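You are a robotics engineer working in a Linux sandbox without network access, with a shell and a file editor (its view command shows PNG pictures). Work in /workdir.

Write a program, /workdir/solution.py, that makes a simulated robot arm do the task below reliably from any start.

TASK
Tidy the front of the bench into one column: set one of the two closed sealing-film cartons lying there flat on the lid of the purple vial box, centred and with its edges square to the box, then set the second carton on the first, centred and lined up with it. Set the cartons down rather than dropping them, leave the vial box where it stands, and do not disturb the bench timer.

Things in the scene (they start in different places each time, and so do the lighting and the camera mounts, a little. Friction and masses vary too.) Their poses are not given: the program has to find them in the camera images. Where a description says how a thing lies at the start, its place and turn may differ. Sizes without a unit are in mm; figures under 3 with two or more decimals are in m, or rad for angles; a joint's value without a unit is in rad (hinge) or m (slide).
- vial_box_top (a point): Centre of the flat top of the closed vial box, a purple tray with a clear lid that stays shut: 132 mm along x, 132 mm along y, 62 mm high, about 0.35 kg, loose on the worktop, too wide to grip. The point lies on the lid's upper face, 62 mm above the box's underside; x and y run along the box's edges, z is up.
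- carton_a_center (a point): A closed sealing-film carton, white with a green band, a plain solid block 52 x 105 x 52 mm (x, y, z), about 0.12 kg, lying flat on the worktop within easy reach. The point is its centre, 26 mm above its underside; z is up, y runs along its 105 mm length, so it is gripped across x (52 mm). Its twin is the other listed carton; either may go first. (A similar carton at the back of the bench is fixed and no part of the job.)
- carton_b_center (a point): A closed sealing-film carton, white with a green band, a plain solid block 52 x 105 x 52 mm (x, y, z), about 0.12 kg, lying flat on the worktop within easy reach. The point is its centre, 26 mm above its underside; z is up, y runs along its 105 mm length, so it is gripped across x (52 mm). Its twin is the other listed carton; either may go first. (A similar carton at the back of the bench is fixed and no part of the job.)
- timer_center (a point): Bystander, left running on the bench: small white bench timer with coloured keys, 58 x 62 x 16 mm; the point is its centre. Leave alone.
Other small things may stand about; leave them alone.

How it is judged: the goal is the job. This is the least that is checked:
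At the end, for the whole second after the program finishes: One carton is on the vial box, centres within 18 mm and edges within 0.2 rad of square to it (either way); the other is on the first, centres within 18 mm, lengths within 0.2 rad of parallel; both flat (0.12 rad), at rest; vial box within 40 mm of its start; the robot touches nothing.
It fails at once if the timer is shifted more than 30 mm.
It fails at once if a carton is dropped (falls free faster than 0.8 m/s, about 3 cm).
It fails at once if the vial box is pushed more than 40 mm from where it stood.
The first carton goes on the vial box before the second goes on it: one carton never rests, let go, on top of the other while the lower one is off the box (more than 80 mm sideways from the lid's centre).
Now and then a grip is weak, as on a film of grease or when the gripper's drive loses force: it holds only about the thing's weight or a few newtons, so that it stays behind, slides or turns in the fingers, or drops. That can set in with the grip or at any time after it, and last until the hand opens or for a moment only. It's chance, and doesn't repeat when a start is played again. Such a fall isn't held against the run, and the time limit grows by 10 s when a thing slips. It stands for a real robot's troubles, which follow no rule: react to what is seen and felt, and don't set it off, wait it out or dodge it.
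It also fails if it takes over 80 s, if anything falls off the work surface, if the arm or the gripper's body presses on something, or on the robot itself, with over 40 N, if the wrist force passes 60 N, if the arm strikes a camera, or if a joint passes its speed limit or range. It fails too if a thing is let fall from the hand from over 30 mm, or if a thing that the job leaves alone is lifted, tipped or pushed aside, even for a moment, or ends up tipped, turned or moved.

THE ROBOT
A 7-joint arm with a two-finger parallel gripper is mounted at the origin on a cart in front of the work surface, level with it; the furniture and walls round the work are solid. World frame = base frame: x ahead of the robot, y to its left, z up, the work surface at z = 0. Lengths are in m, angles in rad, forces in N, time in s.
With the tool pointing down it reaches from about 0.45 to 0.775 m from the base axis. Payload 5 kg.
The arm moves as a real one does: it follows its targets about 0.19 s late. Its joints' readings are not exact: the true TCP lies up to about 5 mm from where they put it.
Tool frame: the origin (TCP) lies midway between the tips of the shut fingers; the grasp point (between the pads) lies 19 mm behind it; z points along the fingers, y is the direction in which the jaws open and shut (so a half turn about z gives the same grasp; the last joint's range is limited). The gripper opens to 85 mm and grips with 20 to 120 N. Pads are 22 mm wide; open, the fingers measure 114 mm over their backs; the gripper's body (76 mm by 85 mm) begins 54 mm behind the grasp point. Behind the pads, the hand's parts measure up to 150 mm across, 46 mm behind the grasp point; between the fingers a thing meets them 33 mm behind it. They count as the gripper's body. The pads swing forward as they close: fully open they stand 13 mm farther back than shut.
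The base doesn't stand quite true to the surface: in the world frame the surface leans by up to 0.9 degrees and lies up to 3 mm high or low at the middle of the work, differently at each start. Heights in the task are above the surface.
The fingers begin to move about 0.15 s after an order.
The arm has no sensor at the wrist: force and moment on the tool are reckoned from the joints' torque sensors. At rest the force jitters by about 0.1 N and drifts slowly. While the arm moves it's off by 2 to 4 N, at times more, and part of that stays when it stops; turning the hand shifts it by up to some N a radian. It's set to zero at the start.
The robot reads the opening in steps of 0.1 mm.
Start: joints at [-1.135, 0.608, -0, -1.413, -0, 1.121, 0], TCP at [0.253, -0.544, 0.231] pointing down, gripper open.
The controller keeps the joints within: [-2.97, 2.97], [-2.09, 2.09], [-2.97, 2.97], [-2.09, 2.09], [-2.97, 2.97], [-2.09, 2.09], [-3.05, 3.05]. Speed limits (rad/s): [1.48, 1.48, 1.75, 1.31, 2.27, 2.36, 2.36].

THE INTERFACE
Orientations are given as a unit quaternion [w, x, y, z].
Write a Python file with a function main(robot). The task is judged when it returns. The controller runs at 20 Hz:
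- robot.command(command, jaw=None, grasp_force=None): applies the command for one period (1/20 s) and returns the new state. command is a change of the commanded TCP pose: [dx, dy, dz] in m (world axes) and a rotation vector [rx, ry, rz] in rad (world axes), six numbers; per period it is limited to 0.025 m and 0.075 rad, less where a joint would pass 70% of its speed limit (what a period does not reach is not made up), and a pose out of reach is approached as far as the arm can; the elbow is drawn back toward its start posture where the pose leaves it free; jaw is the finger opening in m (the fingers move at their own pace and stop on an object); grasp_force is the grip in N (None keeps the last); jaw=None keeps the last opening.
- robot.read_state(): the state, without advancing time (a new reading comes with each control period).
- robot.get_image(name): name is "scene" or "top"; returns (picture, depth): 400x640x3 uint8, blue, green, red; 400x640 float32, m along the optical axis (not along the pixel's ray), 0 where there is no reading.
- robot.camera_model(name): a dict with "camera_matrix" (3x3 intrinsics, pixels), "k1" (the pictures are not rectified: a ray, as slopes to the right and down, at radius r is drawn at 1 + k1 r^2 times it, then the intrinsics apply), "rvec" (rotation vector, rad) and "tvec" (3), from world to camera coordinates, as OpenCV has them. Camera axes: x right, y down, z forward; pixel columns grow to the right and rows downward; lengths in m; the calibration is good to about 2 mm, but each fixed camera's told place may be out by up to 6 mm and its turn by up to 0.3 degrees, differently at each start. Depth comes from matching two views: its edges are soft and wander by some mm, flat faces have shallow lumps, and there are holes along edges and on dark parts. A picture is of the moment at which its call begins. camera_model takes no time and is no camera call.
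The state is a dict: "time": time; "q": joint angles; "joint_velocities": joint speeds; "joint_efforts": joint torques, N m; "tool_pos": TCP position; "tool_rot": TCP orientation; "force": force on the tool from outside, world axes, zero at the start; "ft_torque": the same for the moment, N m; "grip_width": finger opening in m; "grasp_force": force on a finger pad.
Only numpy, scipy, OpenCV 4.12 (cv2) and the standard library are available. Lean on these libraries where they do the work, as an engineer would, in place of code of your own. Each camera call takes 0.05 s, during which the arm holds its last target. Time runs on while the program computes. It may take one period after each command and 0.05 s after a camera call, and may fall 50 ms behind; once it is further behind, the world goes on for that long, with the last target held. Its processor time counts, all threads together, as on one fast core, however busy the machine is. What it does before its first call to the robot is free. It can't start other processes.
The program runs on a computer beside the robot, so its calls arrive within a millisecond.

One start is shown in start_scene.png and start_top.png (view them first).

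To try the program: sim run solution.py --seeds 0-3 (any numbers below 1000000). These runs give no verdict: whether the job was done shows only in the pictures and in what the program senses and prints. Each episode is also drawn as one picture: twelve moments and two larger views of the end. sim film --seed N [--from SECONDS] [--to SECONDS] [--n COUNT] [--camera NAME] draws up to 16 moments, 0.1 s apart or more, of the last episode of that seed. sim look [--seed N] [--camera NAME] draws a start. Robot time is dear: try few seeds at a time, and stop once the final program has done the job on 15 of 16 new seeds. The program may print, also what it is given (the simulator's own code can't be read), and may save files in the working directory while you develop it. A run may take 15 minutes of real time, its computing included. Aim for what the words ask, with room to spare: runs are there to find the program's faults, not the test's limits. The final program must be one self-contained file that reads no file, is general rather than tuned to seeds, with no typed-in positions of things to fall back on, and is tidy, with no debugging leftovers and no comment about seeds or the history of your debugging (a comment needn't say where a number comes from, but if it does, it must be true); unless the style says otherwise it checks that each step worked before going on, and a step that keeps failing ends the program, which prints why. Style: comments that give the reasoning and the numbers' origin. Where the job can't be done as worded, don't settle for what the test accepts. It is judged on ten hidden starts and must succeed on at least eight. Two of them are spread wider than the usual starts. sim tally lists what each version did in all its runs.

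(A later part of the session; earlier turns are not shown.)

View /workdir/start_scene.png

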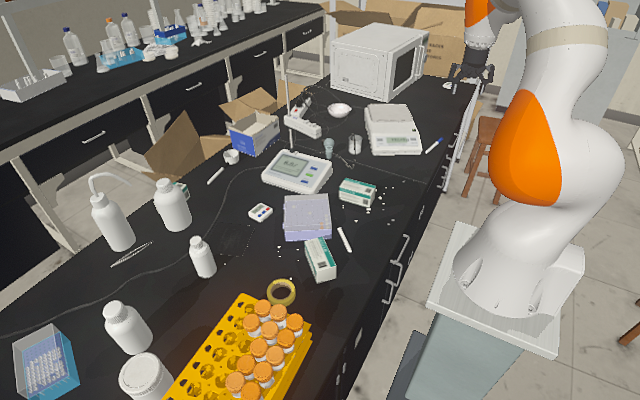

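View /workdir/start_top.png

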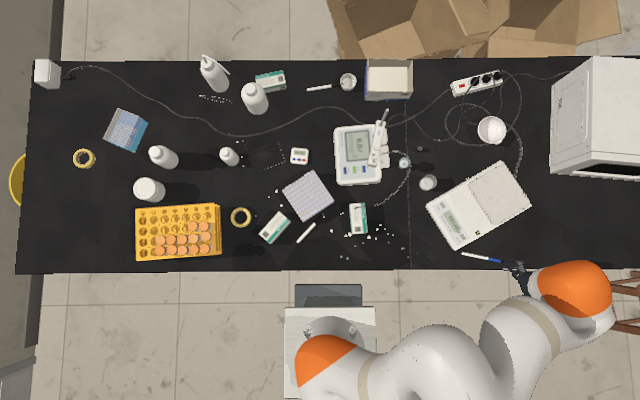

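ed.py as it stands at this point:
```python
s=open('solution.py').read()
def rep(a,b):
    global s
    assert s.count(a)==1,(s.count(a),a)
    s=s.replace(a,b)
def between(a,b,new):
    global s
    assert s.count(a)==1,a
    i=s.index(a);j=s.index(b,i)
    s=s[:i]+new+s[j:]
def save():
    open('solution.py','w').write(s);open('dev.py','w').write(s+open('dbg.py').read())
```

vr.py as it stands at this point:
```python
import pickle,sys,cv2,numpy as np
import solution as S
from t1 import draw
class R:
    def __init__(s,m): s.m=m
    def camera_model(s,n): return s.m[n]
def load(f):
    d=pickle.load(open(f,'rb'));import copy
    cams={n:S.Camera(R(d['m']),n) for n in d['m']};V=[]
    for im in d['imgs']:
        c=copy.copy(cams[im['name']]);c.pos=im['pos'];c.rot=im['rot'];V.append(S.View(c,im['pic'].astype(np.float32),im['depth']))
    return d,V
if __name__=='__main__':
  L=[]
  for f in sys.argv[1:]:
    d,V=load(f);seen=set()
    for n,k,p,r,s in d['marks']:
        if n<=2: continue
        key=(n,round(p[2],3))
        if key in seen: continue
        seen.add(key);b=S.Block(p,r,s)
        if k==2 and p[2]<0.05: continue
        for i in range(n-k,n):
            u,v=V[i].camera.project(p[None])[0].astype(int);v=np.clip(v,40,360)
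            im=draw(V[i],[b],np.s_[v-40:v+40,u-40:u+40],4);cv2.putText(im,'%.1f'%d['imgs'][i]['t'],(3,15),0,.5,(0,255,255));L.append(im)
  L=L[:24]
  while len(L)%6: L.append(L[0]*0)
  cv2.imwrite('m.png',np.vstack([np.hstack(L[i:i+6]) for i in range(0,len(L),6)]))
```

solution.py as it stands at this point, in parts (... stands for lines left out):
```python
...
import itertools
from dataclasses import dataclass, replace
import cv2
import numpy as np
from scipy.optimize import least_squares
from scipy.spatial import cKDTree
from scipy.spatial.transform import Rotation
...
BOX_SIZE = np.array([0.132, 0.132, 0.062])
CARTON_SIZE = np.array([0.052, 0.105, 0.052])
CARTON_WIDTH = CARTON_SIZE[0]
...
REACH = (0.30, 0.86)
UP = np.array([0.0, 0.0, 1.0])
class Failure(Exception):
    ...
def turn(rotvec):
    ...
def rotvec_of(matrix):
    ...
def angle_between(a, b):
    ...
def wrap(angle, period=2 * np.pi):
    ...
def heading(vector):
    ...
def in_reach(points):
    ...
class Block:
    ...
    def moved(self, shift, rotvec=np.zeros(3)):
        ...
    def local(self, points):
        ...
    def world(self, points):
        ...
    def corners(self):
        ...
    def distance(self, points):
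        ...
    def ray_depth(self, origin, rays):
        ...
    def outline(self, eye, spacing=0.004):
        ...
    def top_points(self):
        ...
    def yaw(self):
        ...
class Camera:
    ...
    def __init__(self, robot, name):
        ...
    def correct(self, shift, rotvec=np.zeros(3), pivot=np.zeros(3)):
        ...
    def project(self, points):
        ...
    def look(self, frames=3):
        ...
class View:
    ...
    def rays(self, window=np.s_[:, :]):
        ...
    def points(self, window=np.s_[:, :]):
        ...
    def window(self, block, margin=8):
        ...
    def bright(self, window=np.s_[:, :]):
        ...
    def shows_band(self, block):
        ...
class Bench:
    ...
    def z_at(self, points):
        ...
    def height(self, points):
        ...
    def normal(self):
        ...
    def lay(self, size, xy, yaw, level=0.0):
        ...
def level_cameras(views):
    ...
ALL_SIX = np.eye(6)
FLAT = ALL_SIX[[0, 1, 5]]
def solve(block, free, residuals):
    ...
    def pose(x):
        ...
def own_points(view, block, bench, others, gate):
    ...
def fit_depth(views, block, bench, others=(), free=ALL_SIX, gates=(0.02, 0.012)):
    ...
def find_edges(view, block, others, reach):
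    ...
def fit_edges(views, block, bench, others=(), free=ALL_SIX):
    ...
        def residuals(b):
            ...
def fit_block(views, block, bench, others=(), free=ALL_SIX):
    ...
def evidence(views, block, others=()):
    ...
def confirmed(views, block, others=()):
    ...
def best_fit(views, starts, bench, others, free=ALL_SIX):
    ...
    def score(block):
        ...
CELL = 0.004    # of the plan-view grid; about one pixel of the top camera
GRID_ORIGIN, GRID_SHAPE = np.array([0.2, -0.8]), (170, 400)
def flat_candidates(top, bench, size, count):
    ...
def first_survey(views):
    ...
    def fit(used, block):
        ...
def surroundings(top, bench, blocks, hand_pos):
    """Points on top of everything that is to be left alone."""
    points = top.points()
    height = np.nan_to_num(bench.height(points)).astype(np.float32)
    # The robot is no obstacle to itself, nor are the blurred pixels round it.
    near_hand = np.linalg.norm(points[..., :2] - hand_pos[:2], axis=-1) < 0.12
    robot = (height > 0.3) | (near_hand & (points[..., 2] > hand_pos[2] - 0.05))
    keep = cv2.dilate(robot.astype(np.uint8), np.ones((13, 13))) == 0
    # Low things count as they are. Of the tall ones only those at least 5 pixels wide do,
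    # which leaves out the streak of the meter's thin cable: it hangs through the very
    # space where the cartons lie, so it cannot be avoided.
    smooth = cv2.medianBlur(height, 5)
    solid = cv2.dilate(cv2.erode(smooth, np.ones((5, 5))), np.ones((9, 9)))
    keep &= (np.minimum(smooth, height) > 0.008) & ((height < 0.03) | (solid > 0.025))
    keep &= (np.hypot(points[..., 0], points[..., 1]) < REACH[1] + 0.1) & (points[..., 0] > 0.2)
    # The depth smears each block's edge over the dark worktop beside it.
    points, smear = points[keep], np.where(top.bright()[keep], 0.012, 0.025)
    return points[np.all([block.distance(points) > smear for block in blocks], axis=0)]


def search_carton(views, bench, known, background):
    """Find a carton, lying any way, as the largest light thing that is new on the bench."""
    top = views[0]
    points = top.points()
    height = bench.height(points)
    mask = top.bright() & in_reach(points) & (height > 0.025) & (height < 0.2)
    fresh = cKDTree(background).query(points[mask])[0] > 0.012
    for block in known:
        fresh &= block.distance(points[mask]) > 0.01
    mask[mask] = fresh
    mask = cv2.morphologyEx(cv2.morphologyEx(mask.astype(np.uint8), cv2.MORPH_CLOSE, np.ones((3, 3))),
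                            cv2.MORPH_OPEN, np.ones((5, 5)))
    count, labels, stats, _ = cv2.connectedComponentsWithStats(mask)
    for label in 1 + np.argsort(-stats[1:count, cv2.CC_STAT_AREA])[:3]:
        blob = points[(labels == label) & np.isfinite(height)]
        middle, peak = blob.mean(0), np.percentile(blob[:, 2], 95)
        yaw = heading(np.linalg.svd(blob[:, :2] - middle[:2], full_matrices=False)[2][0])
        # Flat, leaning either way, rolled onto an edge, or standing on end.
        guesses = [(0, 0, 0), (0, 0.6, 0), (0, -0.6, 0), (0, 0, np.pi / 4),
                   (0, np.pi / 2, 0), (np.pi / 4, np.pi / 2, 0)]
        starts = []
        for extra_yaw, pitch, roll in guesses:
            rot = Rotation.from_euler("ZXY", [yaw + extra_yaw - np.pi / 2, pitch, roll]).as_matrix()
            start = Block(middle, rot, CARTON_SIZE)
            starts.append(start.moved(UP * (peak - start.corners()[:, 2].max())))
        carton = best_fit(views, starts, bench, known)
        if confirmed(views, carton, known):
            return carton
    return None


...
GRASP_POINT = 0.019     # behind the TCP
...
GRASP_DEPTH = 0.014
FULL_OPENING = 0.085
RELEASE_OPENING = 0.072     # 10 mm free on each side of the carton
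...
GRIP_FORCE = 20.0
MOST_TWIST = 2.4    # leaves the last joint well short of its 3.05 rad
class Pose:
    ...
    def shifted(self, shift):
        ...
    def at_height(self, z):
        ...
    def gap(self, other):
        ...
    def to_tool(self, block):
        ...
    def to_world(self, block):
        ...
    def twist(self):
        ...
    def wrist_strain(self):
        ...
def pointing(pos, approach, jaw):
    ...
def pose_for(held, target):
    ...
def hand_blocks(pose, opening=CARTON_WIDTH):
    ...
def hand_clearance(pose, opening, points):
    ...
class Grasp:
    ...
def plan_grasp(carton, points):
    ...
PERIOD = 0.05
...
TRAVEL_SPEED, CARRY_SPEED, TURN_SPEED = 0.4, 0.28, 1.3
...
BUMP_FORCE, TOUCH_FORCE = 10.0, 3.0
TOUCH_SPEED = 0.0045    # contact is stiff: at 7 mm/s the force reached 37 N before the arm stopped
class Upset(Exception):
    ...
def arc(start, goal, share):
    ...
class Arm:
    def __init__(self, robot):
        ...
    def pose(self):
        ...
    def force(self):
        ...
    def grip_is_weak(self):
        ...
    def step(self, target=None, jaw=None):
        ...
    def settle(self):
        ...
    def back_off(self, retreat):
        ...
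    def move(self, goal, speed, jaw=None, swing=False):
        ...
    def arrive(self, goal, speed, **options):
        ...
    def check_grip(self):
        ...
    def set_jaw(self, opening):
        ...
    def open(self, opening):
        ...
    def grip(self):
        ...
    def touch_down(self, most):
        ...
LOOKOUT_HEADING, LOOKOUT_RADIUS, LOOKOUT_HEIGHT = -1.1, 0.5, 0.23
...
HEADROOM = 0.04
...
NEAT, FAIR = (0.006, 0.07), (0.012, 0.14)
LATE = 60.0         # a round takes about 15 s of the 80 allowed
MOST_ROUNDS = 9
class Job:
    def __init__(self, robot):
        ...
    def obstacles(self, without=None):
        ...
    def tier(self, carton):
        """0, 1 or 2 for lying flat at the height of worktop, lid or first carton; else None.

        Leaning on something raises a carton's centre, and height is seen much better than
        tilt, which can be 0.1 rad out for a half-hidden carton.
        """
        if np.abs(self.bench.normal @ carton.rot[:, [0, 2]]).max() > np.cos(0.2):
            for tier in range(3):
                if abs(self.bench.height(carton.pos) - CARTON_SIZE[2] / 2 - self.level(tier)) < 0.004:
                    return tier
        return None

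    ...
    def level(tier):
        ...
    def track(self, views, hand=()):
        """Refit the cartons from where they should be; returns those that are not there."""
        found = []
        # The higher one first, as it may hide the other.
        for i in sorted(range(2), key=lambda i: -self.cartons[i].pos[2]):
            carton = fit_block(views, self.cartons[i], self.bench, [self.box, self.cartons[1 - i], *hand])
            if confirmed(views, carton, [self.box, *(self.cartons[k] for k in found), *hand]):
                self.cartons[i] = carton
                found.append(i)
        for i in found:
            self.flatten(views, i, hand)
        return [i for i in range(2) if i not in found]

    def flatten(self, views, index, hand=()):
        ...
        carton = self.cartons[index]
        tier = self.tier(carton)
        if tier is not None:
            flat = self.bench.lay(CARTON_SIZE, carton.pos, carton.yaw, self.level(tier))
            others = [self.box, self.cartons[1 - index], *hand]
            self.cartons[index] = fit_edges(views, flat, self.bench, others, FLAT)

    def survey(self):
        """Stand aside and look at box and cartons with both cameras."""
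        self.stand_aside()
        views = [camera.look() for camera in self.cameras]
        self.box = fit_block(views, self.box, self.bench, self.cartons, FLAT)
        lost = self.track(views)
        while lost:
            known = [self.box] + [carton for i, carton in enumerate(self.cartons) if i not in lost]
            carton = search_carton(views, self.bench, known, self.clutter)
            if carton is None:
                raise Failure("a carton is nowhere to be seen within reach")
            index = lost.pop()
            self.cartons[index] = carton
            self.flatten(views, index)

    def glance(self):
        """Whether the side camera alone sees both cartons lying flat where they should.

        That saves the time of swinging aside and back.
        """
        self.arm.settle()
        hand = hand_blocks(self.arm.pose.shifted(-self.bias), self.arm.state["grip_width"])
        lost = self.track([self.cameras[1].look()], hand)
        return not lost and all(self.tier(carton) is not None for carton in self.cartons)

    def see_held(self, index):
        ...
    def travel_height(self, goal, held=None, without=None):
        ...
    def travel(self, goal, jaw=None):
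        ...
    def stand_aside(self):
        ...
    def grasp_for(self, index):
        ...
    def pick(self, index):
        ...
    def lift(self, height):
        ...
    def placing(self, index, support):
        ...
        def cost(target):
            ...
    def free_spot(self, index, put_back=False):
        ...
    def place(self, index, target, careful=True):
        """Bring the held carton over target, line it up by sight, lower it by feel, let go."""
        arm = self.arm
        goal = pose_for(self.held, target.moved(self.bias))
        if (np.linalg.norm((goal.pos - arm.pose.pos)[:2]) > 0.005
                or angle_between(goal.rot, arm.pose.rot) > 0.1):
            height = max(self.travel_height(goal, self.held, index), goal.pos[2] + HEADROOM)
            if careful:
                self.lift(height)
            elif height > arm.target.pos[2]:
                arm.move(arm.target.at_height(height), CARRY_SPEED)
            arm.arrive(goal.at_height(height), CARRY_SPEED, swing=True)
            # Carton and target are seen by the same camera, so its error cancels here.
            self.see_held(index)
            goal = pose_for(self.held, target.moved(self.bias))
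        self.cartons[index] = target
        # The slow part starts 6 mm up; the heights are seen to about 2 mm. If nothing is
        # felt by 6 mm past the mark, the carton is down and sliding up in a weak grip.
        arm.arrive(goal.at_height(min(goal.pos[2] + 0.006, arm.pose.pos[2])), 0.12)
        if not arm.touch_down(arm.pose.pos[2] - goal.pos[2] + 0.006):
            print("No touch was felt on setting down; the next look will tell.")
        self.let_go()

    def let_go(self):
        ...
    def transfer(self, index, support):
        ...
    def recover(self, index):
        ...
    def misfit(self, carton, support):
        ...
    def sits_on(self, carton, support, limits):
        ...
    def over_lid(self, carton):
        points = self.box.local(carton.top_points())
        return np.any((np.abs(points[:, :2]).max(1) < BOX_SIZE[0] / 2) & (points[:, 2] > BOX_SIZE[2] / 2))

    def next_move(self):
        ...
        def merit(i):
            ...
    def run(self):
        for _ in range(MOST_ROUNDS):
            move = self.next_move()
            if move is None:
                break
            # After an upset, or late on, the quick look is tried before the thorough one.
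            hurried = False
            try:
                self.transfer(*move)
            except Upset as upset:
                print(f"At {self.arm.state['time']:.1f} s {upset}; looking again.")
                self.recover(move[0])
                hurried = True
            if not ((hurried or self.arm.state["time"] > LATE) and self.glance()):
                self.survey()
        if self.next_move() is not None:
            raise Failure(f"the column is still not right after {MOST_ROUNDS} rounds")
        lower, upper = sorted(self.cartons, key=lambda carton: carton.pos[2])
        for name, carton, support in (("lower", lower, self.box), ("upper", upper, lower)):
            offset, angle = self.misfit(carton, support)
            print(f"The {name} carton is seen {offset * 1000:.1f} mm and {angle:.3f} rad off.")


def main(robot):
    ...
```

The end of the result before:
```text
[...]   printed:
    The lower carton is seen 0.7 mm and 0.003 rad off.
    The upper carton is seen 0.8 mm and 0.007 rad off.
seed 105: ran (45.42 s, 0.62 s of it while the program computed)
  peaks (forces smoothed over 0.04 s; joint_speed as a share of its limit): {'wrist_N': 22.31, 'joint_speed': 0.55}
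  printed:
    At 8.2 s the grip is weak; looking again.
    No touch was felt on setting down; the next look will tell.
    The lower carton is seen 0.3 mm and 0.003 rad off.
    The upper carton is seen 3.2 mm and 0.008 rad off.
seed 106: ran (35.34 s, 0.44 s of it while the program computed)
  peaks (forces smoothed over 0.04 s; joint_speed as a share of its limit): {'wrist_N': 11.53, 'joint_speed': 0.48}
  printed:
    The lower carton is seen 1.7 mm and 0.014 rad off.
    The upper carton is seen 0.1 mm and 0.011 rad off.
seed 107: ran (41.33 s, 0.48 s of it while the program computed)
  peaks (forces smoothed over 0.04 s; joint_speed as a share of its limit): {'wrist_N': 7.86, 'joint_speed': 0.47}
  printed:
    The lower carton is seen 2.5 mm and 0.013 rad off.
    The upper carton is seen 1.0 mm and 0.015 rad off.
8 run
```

```bash
cd /workdir; sim run solution.py --seeds 108-115 | grep -v drawn; python3 - <<'E'
import cv2,glob,numpy as np
L=[]
for s in range(100,116):
    f=max(glob.glob('pics/film_*_%d.png'%s));im=cv2.imread(f)
    a=np.hstack([im[820:1000,130:400],im[850:1030,760:970]]);cv2.putText(a,str(s),(3,15),0,.5,(0,255,255));L.append(a)
cv2.imwrite('m.png',np.vstack([np.hstack(L[i:i+4]) for i in range(0,16,4)]))
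E
```

View /workdir/m.png

```text
seed 108: ran (70.78 s, 0.63 s of it while the program computed)
  peaks (forces smoothed over 0.04 s; joint_speed as a share of its limit): {'wrist_N': 16.66, 'joint_speed': 0.61}
  printed:
    The lower carton is seen 2.5 mm and 0.011 rad off.
    The upper carton is seen 2.2 mm and 0.026 rad off.
seed 109: ran (34.83 s, 0.53 s of it while the program computed)
  peaks (forces smoothed over 0.04 s; joint_speed as a share of its limit): {'wrist_N': 16.72, 'joint_speed': 0.49}
  printed:
    The lower carton is seen 2.2 mm and 0.002 rad off.
    The upper carton is seen 1.6 mm and 0.000 rad off.
seed 110: ran (44.57 s, 0.52 s of it while the program computed)
  peaks (forces smoothed over 0.04 s; joint_speed as a share of its limit): {'wrist_N': 9.62, 'joint_speed': 0.49}
  printed:
    At 23.7 s the grip is weak; looking again.
    No touch was felt on setting down; the next look will tell.
    The lower carton is seen 0.4 mm and 0.006 rad off.
    The upper carton is seen 0.9 mm and 0.000 rad off.
seed 111: ran (69.88 s, 0.62 s of it while the program computed)
  peaks (forces smoothed over 0.04 s; joint_speed as a share of its limit): {'wrist_N': 19.04, 'joint_speed': 0.54}
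  printed:
    The lower carton is seen 4.9 mm and 0.008 rad off.
    The upper carton is seen 1.6 mm and 0.002 rad off.
seed 112: ran (37.93 s, 0.53 s of it while the program computed)
  peaks (forces smoothed over 0.04 s; joint_speed as a share of its limit): {'wrist_N': 17.97, 'joint_speed': 0.51}
  printed:
    The lower carton is seen 0.7 mm and 0.001 rad off.
    The upper carton is seen 0.3 mm and 0.010 rad off.
seed 113: ran (53.93 s, 0.57 s of it while the program computed)
  peaks (forces smoothed over 0.04 s; joint_speed as a share of its limit): {'wrist_N': 8.06, 'joint_speed': 0.63}
  printed:
    At 7.6 s the carton has moved in the fingers; looking again.
    No touch was felt on setting down; the next look will tell.
    The lower carton is seen 0.4 mm and 0.006 rad off.
    The upper carton is seen 2.2 mm and 0.010 rad off.
seed 114: ran (35.29 s, 0.44 s of it while the program computed)
  peaks (forces smoothed over 0.04 s; joint_speed as a share of its limit): {'wrist_N': 18.28, 'joint_speed': 0.48}
  printed:
    The lower carton is seen 0.8 mm and 0.004 rad off.
    The upper carton is seen 2.1 mm and 0.004 rad off.
seed 115: ran (35.23 s, 0.47 s of it while the program computed)
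  peaks (forces smoothed over 0.04 s; joint_speed as a share of its limit): {'wrist_N': 10.7, 'joint_speed': 0.45}
  printed:
    The lower carton is seen 1.7 mm and 0.000 rad off.
    The upper carton is seen 1.6 mm and 0.003 rad off.
8 run
```

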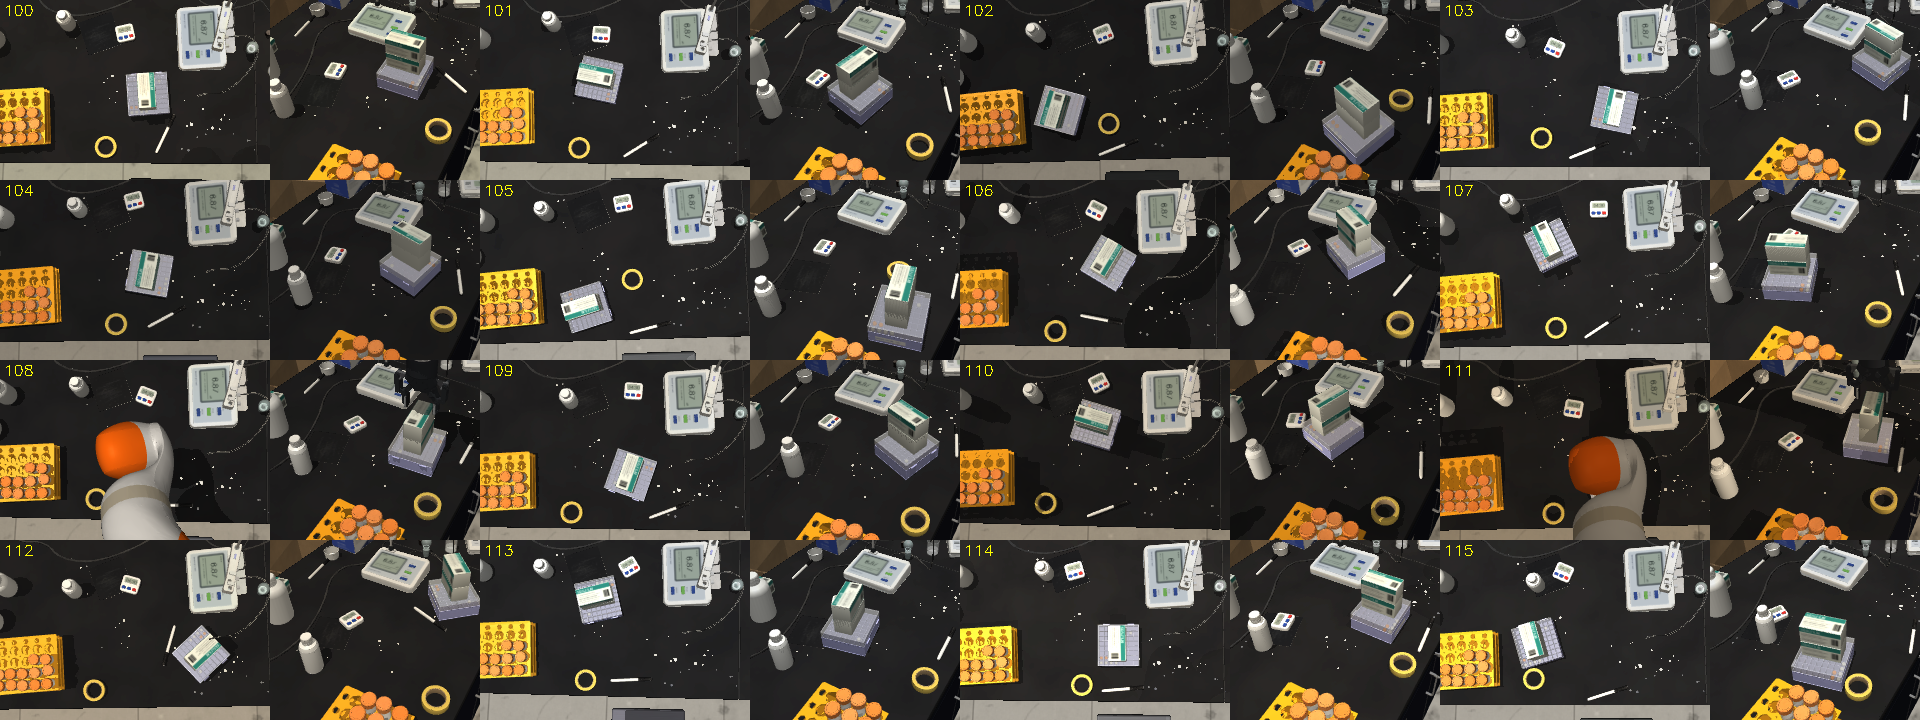

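```bash
cd /workdir; sim run dev.py --seeds 108 | grep -v drawn;  sim run dev.py --seeds 111 | grep -v drawn
```

```text
seed 108: ran (37.08 s, 0.63 s of it while the program computed)
  peaks (forces smoothed over 0.04 s; joint_speed as a share of its limit): {'wrist_N': 12.78, 'joint_speed': 0.62}
  printed:
    data/l0.53943.txt
    0.7 __init__  B([450.1 117.2  32. ] [-81.6   0.7   0. ]) B([595.6 135.1  28.8] [-15.5   0.3  -0.7]) B([ 464.  -243.    26.1] [31.8 -0.3 -0.6])ev 0.97/0.01 0.40/0.10 0.91/0.01
    8.7 see_held  B([-0.8  0.  -5.6] [ -90.    0. -180.]) bias [ 7.4 -2.1  0.1] ev 0.98/0.01 0.98/0.01
    8.7 pick  w 51.7 f 21.1
    10.7 see_held  B([-0.6  0.  -5.8] [ -90.    0. -180.]) bias [ 7.2 -2.1  0.1] ev 0.92/0.02 0.92/0.02
    13.8 touch_down True [457.1 115.7  81.8] F [-0.7 -4.2  2.4]
    19.4 survey  B([450.2 117.   32. ] [-81.6   0.7   0. ]) B([447.9 118.8  88.9] [ 8.1  0.1 -0.7]) B([ 464.3 -243.8   26.1] [31.8 -0.2 -0.7])ev 0.97/0.01 0.96/0.01
    24.8 see_held  B([-1.9  0.  -4.9] [-90.   0. 180.]) bias [ 8.7 -1.1  0.1] ev 0.99/0.00 0.99/0.00
    24.8 pick  w 51.7 f 21.2
    28.2 see_held  B([ 2.6  0.  -3.5] [-90.   0. 180.]) bias [ 7.2 -1.4  0.1] ev 0.95/0.02 0.95/0.02
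    31.3 touch_down True [454.8 120.2 136.1] F [ 0.7 -1.8  2.8]
    35.8 survey  B([450.3 116.9  32. ] [-81.7   0.7   0. ]) B([448.1 118.3  88.9] [ 8.   0.1 -0.7]) B([446.1 121.  140.9] [-172.1   -0.1    0.7])ev 0.90/0.03 1.00/0.00
    The lower carton is seen 2.2 mm and 0.005 rad off.
    The upper carton is seen 3.1 mm and 0.002 rad off.
    data/r0.53943.pkl
1 run
seed 111: ran (38.83 s, 0.53 s of it while the program computed)
  peaks (forces smoothed over 0.04 s; joint_speed as a share of its limit): {'wrist_N': 22.18, 'joint_speed': 0.54}
  printed:
    data/l0.55568.txt
    0.6 __init__  B([446.9  46.   32.5] [-74.4  -0.2  -0.4]) B([383.2 287.2  25.8] [53.7 -0.1  0.4]) B([ 487.5 -149.8   29. ] [-93.7  -0.1  -0.4])ev 0.94/0.03 0.91/0.00 0.90/0.00
    8.3 see_held  B([ 1.1 -0.  -5.9] [-90.   0. 180.]) bias [ 4.4  6.  -0.1] ev 0.98/0.00 0.98/0.00
    8.3 pick  w 51.7 f 21.2
    10.8 see_held  B([-0.7  0.  -7. ] [-90.   0. 180.]) bias [ 3.5  5.8 -0.1] ev 0.91/0.01 0.91/0.01
    13.7 touch_down True [450.7  50.8  82.3] F [-0.6 -1.   4.6]
    18.1 survey  B([447.1  45.9  32.5] [-74.4  -0.2  -0.4]) B([444.9  46.9  89.5] [-164.4    0.4   -0.2]) B([ 487.6 -150.    28.9] [-94.   -0.1  -0.4])ev 0.94/0.02 0.88/0.01
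    25.4 see_held  B([48.8 -0.   0.8] [ -90.    0. -180.]) bias [ 3.4  3.7 -0. ] ev 0.93/0.02 0.93/0.02
    25.4 pick  w 51.5 f 21.1
    28.9 see_held  B([50.6 -0.   1.6] [ -90.    0. -180.]) bias [ 1.8  3.3 -0. ] ev 0.87/0.02 0.87/0.02
    32.0 touch_down True [460.4   1.6 142. ] F [-5.7 -0.2  3.4]
    37.5 survey  B([447.1  45.9  32.5] [-74.4  -0.2  -0.4]) B([445.5  47.1  89.5] [-164.1    0.4   -0.2]) B([441.8  48.9 141.5] [14.3 -0.4  0.2])ev 0.87/0.07 0.99/0.00
    The lower carton is seen 1.8 mm and 0.005 rad off.
    The upper carton is seen 4.1 mm and 0.027 rad off.
    data/r0.55568.pkl
1 run
```

```bash
cd /workdir; ls pics | grep -E "_(108|111|113)"; python3 - <<'E'
import cv2,glob,numpy as np
L=[]
for s in (108,111,113):
    im=cv2.imread(min(glob.glob('pics/film_*_%d.png'%s)))
    L+= [cv2.resize(np.hstack([im[r*225+40:r*225+180,c*300+100:c*300+210] for r in range(3) for c in range(4)]),None,fx=1.5,fy=1.5,interpolation=cv2.INTER_CUBIC)]
cv2.imwrite('m.png',np.clip(np.vstack(L)*1.5,0,255).astype(np.uint8))
E
```

View /workdir/m.png

```text
film_47_108.png
film_47_111.png
film_47_113.png
film_48_108.png
film_49_111.png
```

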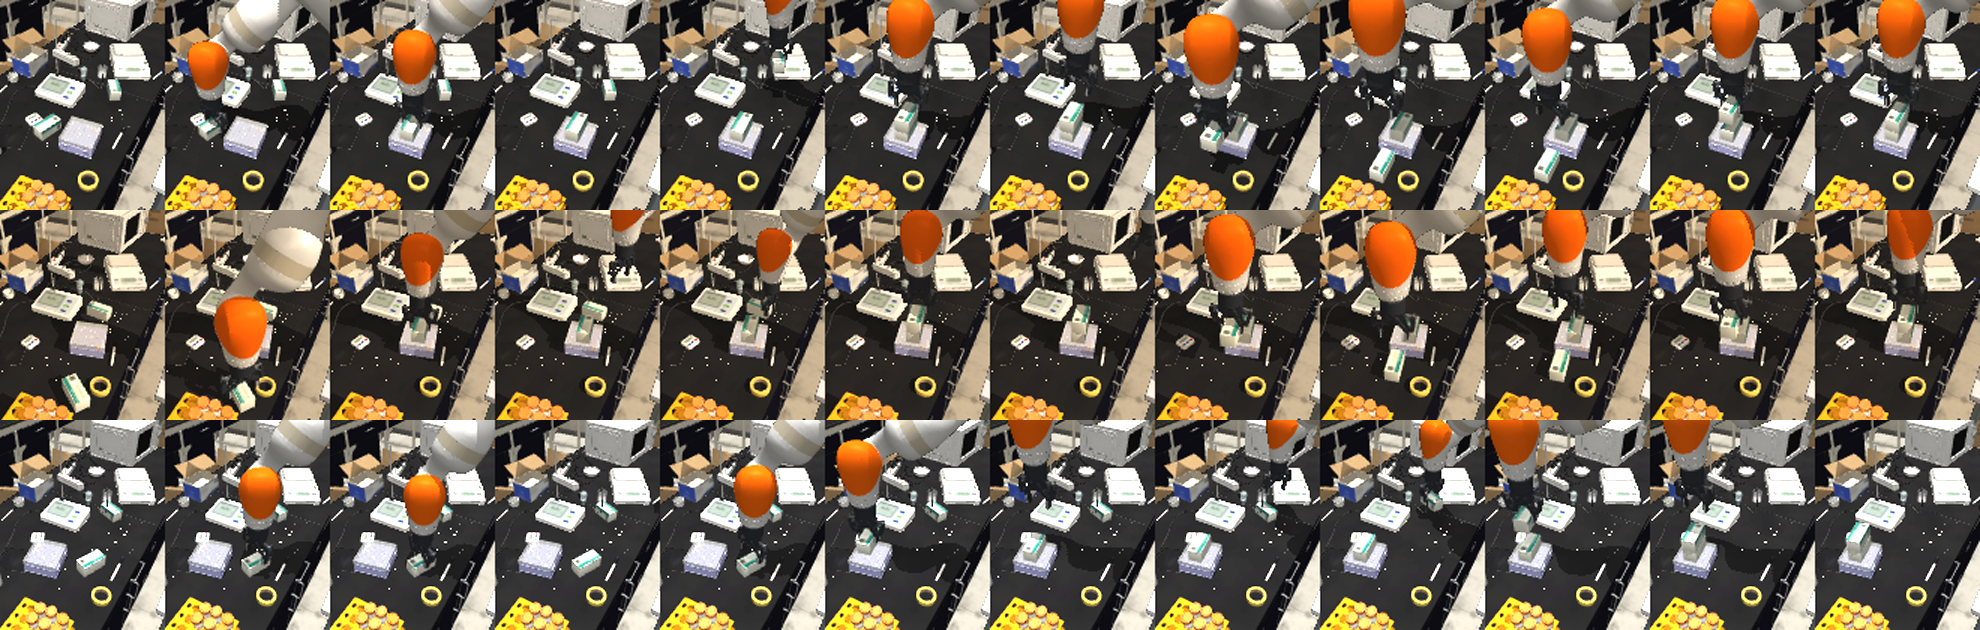

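```bash
cd /workdir; cp solution.py old.py; python3 - <<'E'
from ed import *
rep("""            carton = fit_block(views, self.cartons[i], self.bench, [self.box, self.cartons[1 - i], *hand])
""","""            carton, twin = self.cartons[i], self.cartons[1 - i]
            # Under a flat twin only a side or two show, too little to tell height and tilt
            # from; but then it can only be lying flat on the lid.
            covered = bool(found) and self.tier(twin) == 2 and self.tier(carton) == 1
            others = [self.box, twin, *hand]
            if covered:
                carton = fit_edges(views, carton, self.bench, others, FLAT)
            else:
                carton = fit_block(views, carton, self.bench, others)
""")
rep("self.level(tier)) < 0.004:","self.level(tier)) < 0.007:")
rep("""        tilt, which can be 0.1 rad out for a half-hidden carton.""","""        tilt, which can be 0.1 rad out for a partly hidden carton.""")
between("    # Low things count as they are.","\n\ndef search_carton",'''    # The depth smears each block's edge over the dark worktop beside it.
    smear = np.where(top.bright(), 0.012, 0.025)
    for block in blocks:
        window = top.window(block, 12)
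        height[window][block.distance(points[window]) < smear[window]] = 0.0
    # Low things count as they are. Of the tall ones only those at least 5 pixels wide do,
    # which leaves out the streak of the meter's thin cable: it hangs through the very
    # space where the cartons lie, so it cannot be avoided.
    smooth = cv2.medianBlur(height, 5)
    solid = cv2.dilate(cv2.erode(smooth, np.ones((5, 5))), np.ones((9, 9)))
    keep &= (np.minimum(smooth, height) > 0.008) & ((solid > 0.025) | (top.bright() & (height < 0.03)))
    keep &= (np.hypot(points[..., 0], points[..., 1]) < REACH[1] + 0.1) & (points[..., 0] > 0.2)
    return points[keep]
''')
rep("# Low things count as they are. Of the tall ones only those at least 5 pixels wide do,\n    # which leaves out the streak of the meter's thin cable: it hangs through the very\n    # space","# Low, light things count as they are. Of the rest only those at least 5 pixels wide do,\n    # which leaves out the streak of the meter's thin, dark cable: it hangs through the very\n    # space")
rep("""        return np.any((np.abs(points[:, :2]).max(1) < BOX_SIZE[0] / 2) & (points[:, 2] > BOX_SIZE[2] / 2))
""","""        within = np.abs(points[:, :2]).max(1) < BOX_SIZE[0] / 2
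        return np.any(within & (points[:, 2] > BOX_SIZE[2] / 2))
""")
save()
E
cat > t5.py <<'E'
import vr,glob,copy,numpy as np,cv2,solution as S,old as O
np.set_printoptions(precision=1,suppress=True,linewidth=200)
rng=np.random.default_rng(1);L=[]
for f in sorted(glob.glob('data/r*.pkl')):
    d,V=vr.load(f)
    ms=sorted([S.Block(*m[2:]) for m in d['marks'][-2:]],key=lambda b:b.pos[2])
    if ms[1].pos[2]<.12: continue
    v0=[S.View(copy.copy(v.camera),v.picture,v.depth) for v in V[:2]]
    bench,box,cs=S.first_survey(v0)
    k=d['marks'][-1][1];views=[]
    for v in V[-k:]: views.append(S.View(v0[v.camera.name=='scene'].camera,v.picture,v.depth))
    hand=[]
    s=f
    for M in (O,S):
        j=M.Job.__new__(M.Job);j.bench=bench;j.box=box;out=[];bad=0
        for t in range(8):
            j.cartons=[bench.lay(S.CARTON_SIZE,box.pos+rng.normal(size=3)*.002,b.yaw+rng.normal()*.015,h) for b,h in zip(ms,(.062,.114))]
            lost=j.track(views);bad+=bool(lost) or not(j.sits_on(j.cartons[0],box,S.FAIR) and j.sits_on(j.cartons[1],j.cartons[0],S.NEAT))
            out.append([*j.misfit(j.cartons[0],box),*j.misfit(j.cartons[1],j.cartons[0])])
        s+=' | bad %d max %s'%(bad,np.max(out,0)*1000)
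        cl=M.surroundings(v0[0],bench,[box]+cs,d['imgs'][0]['state']['tool_pos'])
        for i in range(2):
            g=M.plan_grasp(cs[i],np.vstack([cl,box.top_points(),cs[1-i].top_points()]));s+=' %s%.0f'%(g.carton.local(g.pose.pos)[1:]*1000,g.margin*1000)
    u=S.fit_block(views,j.cartons[1],bench,[box,j.cartons[0]]);print(s,'dz %.1f'%(1000*(u.pos[2]-j.cartons[1].pos[2])))
    im=np.zeros((260,480,3),np.uint8);P=np.vstack([cl]+[b.top_points() for b in [box]+cs]);P=P[np.argsort(P[:,2])]
    col=cv2.applyColorMap(np.clip(P[:,2]/.15*255,0,255).astype(np.uint8)[:,None],cv2.COLORMAP_TURBO)[:,0]
    for p,c in zip(P,col): cv2.circle(im,(int(240-p[1]*400),int(260-(p[0]-.25)*400)),1,c.tolist(),-1)
    L.append(im)
cv2.imwrite('m.png',np.vstack([np.hstack(L[i:i+4]) for i in range(0,12,4)]))
E
OMP_NUM_THREADS=1 python3 t5.py
```

View /workdir/m.png

```text
data/r0.52308.pkl | bad 0 max [ 1.6  8.1  2.  20. ] [ 0. -7.]17 [ 0. -7.]17 | bad 0 max [ 1.5  9.5  2.1 17.6] [ 0. -7.]17 [ 0. -7.]17 dz 0.6
data/r0.53355.pkl | bad 0 max [3.  3.9 4.5 2.5] [ 0. -7.]17 [-0. -7.]17 | bad 0 max [3.  4.  4.4 2.2] [ 0. -7.]17 [-0. -7.]17 dz -0.0
data/r0.53531.pkl | bad 0 max [1.  3.3 0.5 6.2] [ 0. -1.]16 [ 0. -7.]17 | bad 0 max [1.  3.2 0.5 4.8] [ 0. -1.]16 [ 0. -7.]17 dz -1.0
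data/r0.53540.pkl | bad 0 max [0.9 1.3 1.5 3.6] [-0. -7.]17 [-0. -7.]17 | bad 0 max [1.  2.4 1.7 5. ] [-0. -7.]17 [-0. -7.]17 dz -1.4
data/r0.53943.pkl | bad 0 max [1.8 6.1 3.2 3. ] [ 0. -7.]16 [ 0. -7.]15 | bad 0 max [1.8 4.7 3.2 4.7] [ 0. -7.]16 [ 0. -7.]15 dz -0.4
data/r0.53963.pkl | bad 2 max [ 0.9 19.8  3.  11.8] [-0. -7.]17 [ 0. -7.]17 | bad 0 max [ 0.3 13.   2.7  8. ] [-0. -7.]17 [ 0. -7.]17 dz -0.7
data/r0.53977.pkl | bad 0 max [1.5 3.6 3.2 0.8] [-0. -7.]17 [-0. -7.]17 | bad 0 max [1.5 3.6 3.2 0.7] [-0. -7.]17 [-0. -7.]17 dz 1.0
data/r0.54519.pkl | bad 0 max [ 0.7  4.2  1.7 35.7] [-0. -7.]14 [ 0. -7.]15 | bad 0 max [ 0.6  4.4  1.8 37. ] [-0. -7.]14 [ 0. -7.]17 dz 0.0
data/r0.54853.pkl | bad 1 max [ 0.6  8.7  1.9 23.4] [ 0. -7.]17 [ 0. -7.]17 | bad 0 max [ 0.6  9.5  0.8 20.1] [ 0. -7.]17 [ 0. -7.]17 dz -0.8
data/r0.54854.pkl | bad 0 max [ 2.1 11.5  3.4  6.1] [-0. -7.]15 [-0. -7.]17 | bad 0 max [ 2.  13.3  3.5  7.2] [-0. -7.]17 [-0. -7.]17 dz -0.0
data/r0.55505.pkl | bad 0 max [ 1.1  4.1  0.3 56.5] [-0. -1.]17 [-0. -7.]17 | bad 0 max [ 1.1  4.   0.3 55.2] [ 0. -7.]17 [-0. -7.]17 dz 0.9
data/r0.55568.pkl | bad 4 max [ 1.8 15.1  7.3 38.4] [-0. -7.]17 [-48.  -1.]8 | bad 0 max [ 1.6 12.3  4.5 35.2] [-0. -7.]17 [ 0. -7.]17 dz -0.1
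data/r0.55652.pkl | bad 0 max [ 1.7 19.5  2.2  1.5] [ 0. -7.]17 [-0. -7.]17 | bad 0 max [ 1.7 19.9  2.2  1.1] [ 0. -7.]17 [-0. -7.]17 dz 0.8
data/r0.55976.pkl | bad 3 max [ 3.6 11.2 12.1 17.2] [-0. -7.]17 [ 0. -7.]17 | bad 0 max [ 1.   5.2  1.5 17.8] [-0. -7.]17 [ 0. -7.]17 dz -1.0
```

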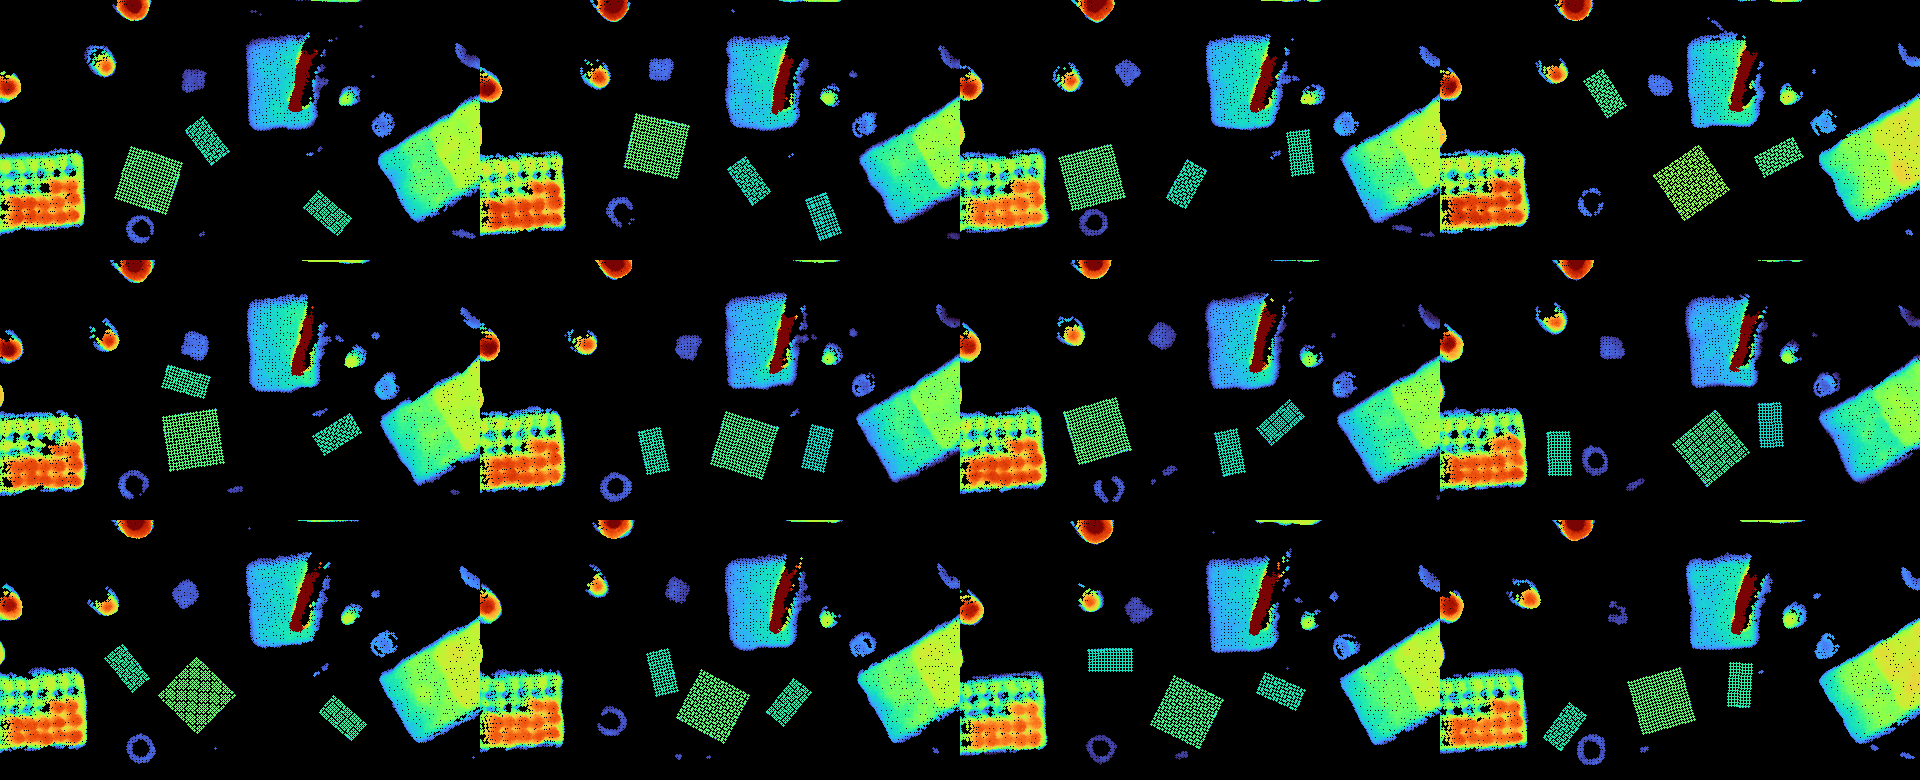

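```bash
cd /workdir; python3 - <<'E'
from ed import *
between("    def survey(self):","    def glance",'''    def locate(self, views, moved):
        """Find both cartons, searching the bench for any that is not where it should be."""
        expected = list(self.cartons)
        for _ in range(3):
            # Each find can change what hides what, so the tracking starts afresh.
            self.cartons = list(expected)
            lost = self.track(views)
            if not lost:
                return
            known = [self.box] + [carton for i, carton in enumerate(self.cartons) if i not in lost]
            carton = search_carton(views, self.bench, known, self.clutter)
            if carton is None:
                break
            expected[moved if moved in lost else lost[0]] = carton
        raise Failure("a carton is nowhere to be seen within reach")

    def survey(self, moved):
        """Stand aside and look at box and cartons with both cameras."""
        self.stand_aside()
        views = [camera.look() for camera in self.cameras]
        self.box = fit_block(views, self.box, self.bench, self.cartons, FLAT)
        self.locate(views, moved)

''')
rep("                self.survey()\n","                self.survey(move[0])\n")
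rep("""            arm.arrive(goal.at_height(height), CARRY_SPEED, swing=True)
""","""            self.cartons[index] = target    # from here on the likeliest place to find it
            arm.arrive(goal.at_height(height), CARRY_SPEED, swing=True)
""")
save()
E
cat > t6.py <<'E'
import vr,glob,copy,numpy as np,solution as S
np.set_printoptions(precision=1,suppress=True,linewidth=200)
for f in sorted(glob.glob('data/r*.pkl')):
    d,V=vr.load(f)
    ms=sorted([S.Block(*m[2:]) for m in d['marks'][-2:]],key=lambda b:b.pos[2])
    if ms[1].pos[2]<.12 or d['marks'][-1][1]==1: continue
    v0=[S.View(copy.copy(v.camera),v.picture,v.depth) for v in V[:2]]
    bench,box,cs=S.first_survey(v0);cl=S.surroundings(v0[0],bench,[box]+cs,d['imgs'][0]['state']['tool_pos'])
    tops=[i for i,v in enumerate(V) if v.camera.name=='top']
    vw=lambda i:[S.View(v0[k].camera,V[i+k].picture,V[i+k].depth) for k in(0,1)]
    lo,up=[bench.lay(S.CARTON_SIZE,b.pos,b.yaw,h) for b,h in zip(ms,(.062,.114))]
    s=f
    for views,exp in((vw(tops[-1]),[lo,cs[0]]),(vw(tops[-1]),[lo,up.moved(np.array([.025,.02,0]),S.UP*.6)]),(vw(tops[-2]),[lo,up]),(vw(0),[lo,up])):
        j=S.Job.__new__(S.Job);j.bench=bench;j.box=box;j.clutter=cl;j.cartons=exp
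        try:
            j.locate(views,1);s+=' | %s %s'%([j.tier(c) for c in j.cartons],np.array([min(np.linalg.norm(c.pos-r.pos) for r in [lo,up]+cs) for c in j.cartons])*1000)
        except S.Failure as e: s+=' | FAIL'
    print(s)
E
OMP_NUM_THREADS=1 python3 t6.py
```

```text
data/r0.52308.pkl | [1, 2] [0.4 0.3] | [1, 2] [0.4 0.3] | [1, 0] [0.4 0.1] | [0, 0] [0.1 0. ]
data/r0.53355.pkl | [1, 2] [1.3 0.8] | [1, 2] [1.3 0.8] | [1, 0] [2.9 1. ] | [0, 0] [0.2 0.1]
data/r0.53531.pkl | [1, 2] [0.3 0.9] | [1, 2] [0.3 0.9] | [1, 0] [1.1 0.1] | [0, 0] [0.1 0. ]
data/r0.53540.pkl | [1, 2] [0.4 2.2] | [1, 2] [0.3 2.2] | [1, 0] [0.5 0.1] | [0, 0] [0. 0.]
data/r0.53943.pkl | [1, 2] [0.3 0.1] | [1, 2] [0.3 0.1] | [1, 0] [0.2 0.8] | [0, 0] [0.  0.1]
data/r0.53963.pkl | [1, 2] [1.1 0.7] | [1, 2] [1.1 0.7] | [1, 0] [0.9 0.1] | [0, 0] [0. 0.]
data/r0.53977.pkl | [1, 2] [0.6 0.8] | [1, 2] [0.6 0.8] | [1, 0] [2.  0.1] | [0, 0] [0.2 0.2]
data/r0.54519.pkl | [1, 2] [0.5 0.3] | [1, 2] [0.5 0.5] | [1, 0] [0.3 0. ] | [0, 0] [0. 0.]
data/r0.54853.pkl | [1, 2] [0.8 0.2] | [1, 2] [0.8 0.2] | [1, 0] [1.4 2.7] | [0, 0] [0. 0.]
data/r0.54854.pkl | [1, 2] [3.  0.6] | [1, 2] [3.  0.6] | [1, 0] [2.8 0.2] | [0, 0] [0. 0.]
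data/r0.55568.pkl | [1, 2] [1.  0.4] | [1, 2] [0.9 0.4] | [1, 0] [1.2 0.3] | [0, 0] [0. 0.]
data/r0.55652.pkl | [1, 2] [1.2 0.5] | [1, 2] [1.2 0.5] | [1, 0] [1.1 0.1] | [0, 0] [0.1 0.1]
data/r0.55976.pkl | [1, 2] [0.9 0.9] | [1, 2] [0.9 0.9] | [1, 0] [1.8 0.2] | [0, 0] [0.1 0.1]
```

```bash
cd /workdir; python3 - <<'E'
from ed import *
rep("""        lost = self.track([self.cameras[1].look()], hand)
        return not lost and all(self.tier(carton) is not None for carton in self.cartons)
""","""        expected = list(self.cartons)
        lost = self.track([self.cameras[1].look()], hand)
        if lost or any(self.tier(carton) is None for carton in self.cartons):
            self.cartons = expected
            return False
        return True
""")
save()
E
sim run solution.py --seeds 200-207 | grep -v drawn
```

```text
seed 200: ran (63.39 s, 0.64 s of it while the program computed)
  peaks (forces smoothed over 0.04 s; joint_speed as a share of its limit): {'wrist_N': 26.39, 'joint_speed': 0.6}
  printed:
    The lower carton is seen 1.2 mm and 0.001 rad off.
    The upper carton is seen 1.8 mm and 0.016 rad off.
seed 201: ran (37.17 s, 0.52 s of it while the program computed)
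  peaks (forces smoothed over 0.04 s; joint_speed as a share of its limit): {'wrist_N': 19.35, 'joint_speed': 0.5}
  printed:
    The lower carton is seen 2.0 mm and 0.010 rad off.
    The upper carton is seen 0.9 mm and 0.018 rad off.
seed 202: ran (37.87 s, 0.52 s of it while the program computed)
  peaks (forces smoothed over 0.04 s; joint_speed as a share of its limit): {'wrist_N': 9.22, 'joint_speed': 0.45}
  printed:
    The lower carton is seen 0.9 mm and 0.012 rad off.
    The upper carton is seen 2.4 mm and 0.000 rad off.
seed 203: ran (51.47 s, 0.52 s of it while the program computed)
  peaks (forces smoothed over 0.04 s; joint_speed as a share of its limit): {'wrist_N': 21.94, 'joint_speed': 0.55}
  printed:
    At 24.3 s the grip is weak; looking again.
    No touch was felt on setting down; the next look will tell.
    At 32.6 s the grip is weak; looking again.
    No touch was felt on setting down; the next look will tell.
    The lower carton is seen 0.7 mm and 0.021 rad off.
    The upper carton is seen 1.8 mm and 0.027 rad off.
seed 204: ran (42.39 s, 0.49 s of it while the program computed)
  peaks (forces smoothed over 0.04 s; joint_speed as a share of its limit): {'wrist_N': 20.08, 'joint_speed': 0.36}
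  printed:
    At 23.1 s the grip is weak; looking again.
    No touch was felt on setting down; the next look will tell.
    The lower carton is seen 0.4 mm and 0.021 rad off.
    The upper carton is seen 1.5 mm and 0.008 rad off.
seed 205: ran (37.73 s, 0.48 s of it while the program computed)
  peaks (forces smoothed over 0.04 s; joint_speed as a share of its limit): {'wrist_N': 15.29, 'joint_speed': 0.5}
  printed:
    The lower carton is seen 1.2 mm and 0.000 rad off.
    The upper carton is seen 1.3 mm and 0.014 rad off.
seed 206: ran (43.62 s, 0.47 s of it while the program computed)
  peaks (forces smoothed over 0.04 s; joint_speed as a share of its limit): {'wrist_N': 15.17, 'joint_speed': 0.37}
  printed:
    At 23.9 s the grip is weak; looking again.
    No touch was felt on setting down; the next look will tell.
    The lower carton is seen 1.1 mm and 0.017 rad off.
    The upper carton is seen 0.8 mm and 0.002 rad off.
seed 207: ran (37.14 s, 0.49 s of it while the program computed)
  peaks (forces smoothed over 0.04 s; joint_speed as a share of its limit): {'wrist_N': 10.49, 'joint_speed': 0.47}
  printed:
    The lower carton is seen 1.1 mm and 0.002 rad off.
    The upper carton is seen 1.4 mm and 0.029 rad off.
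8 run
```

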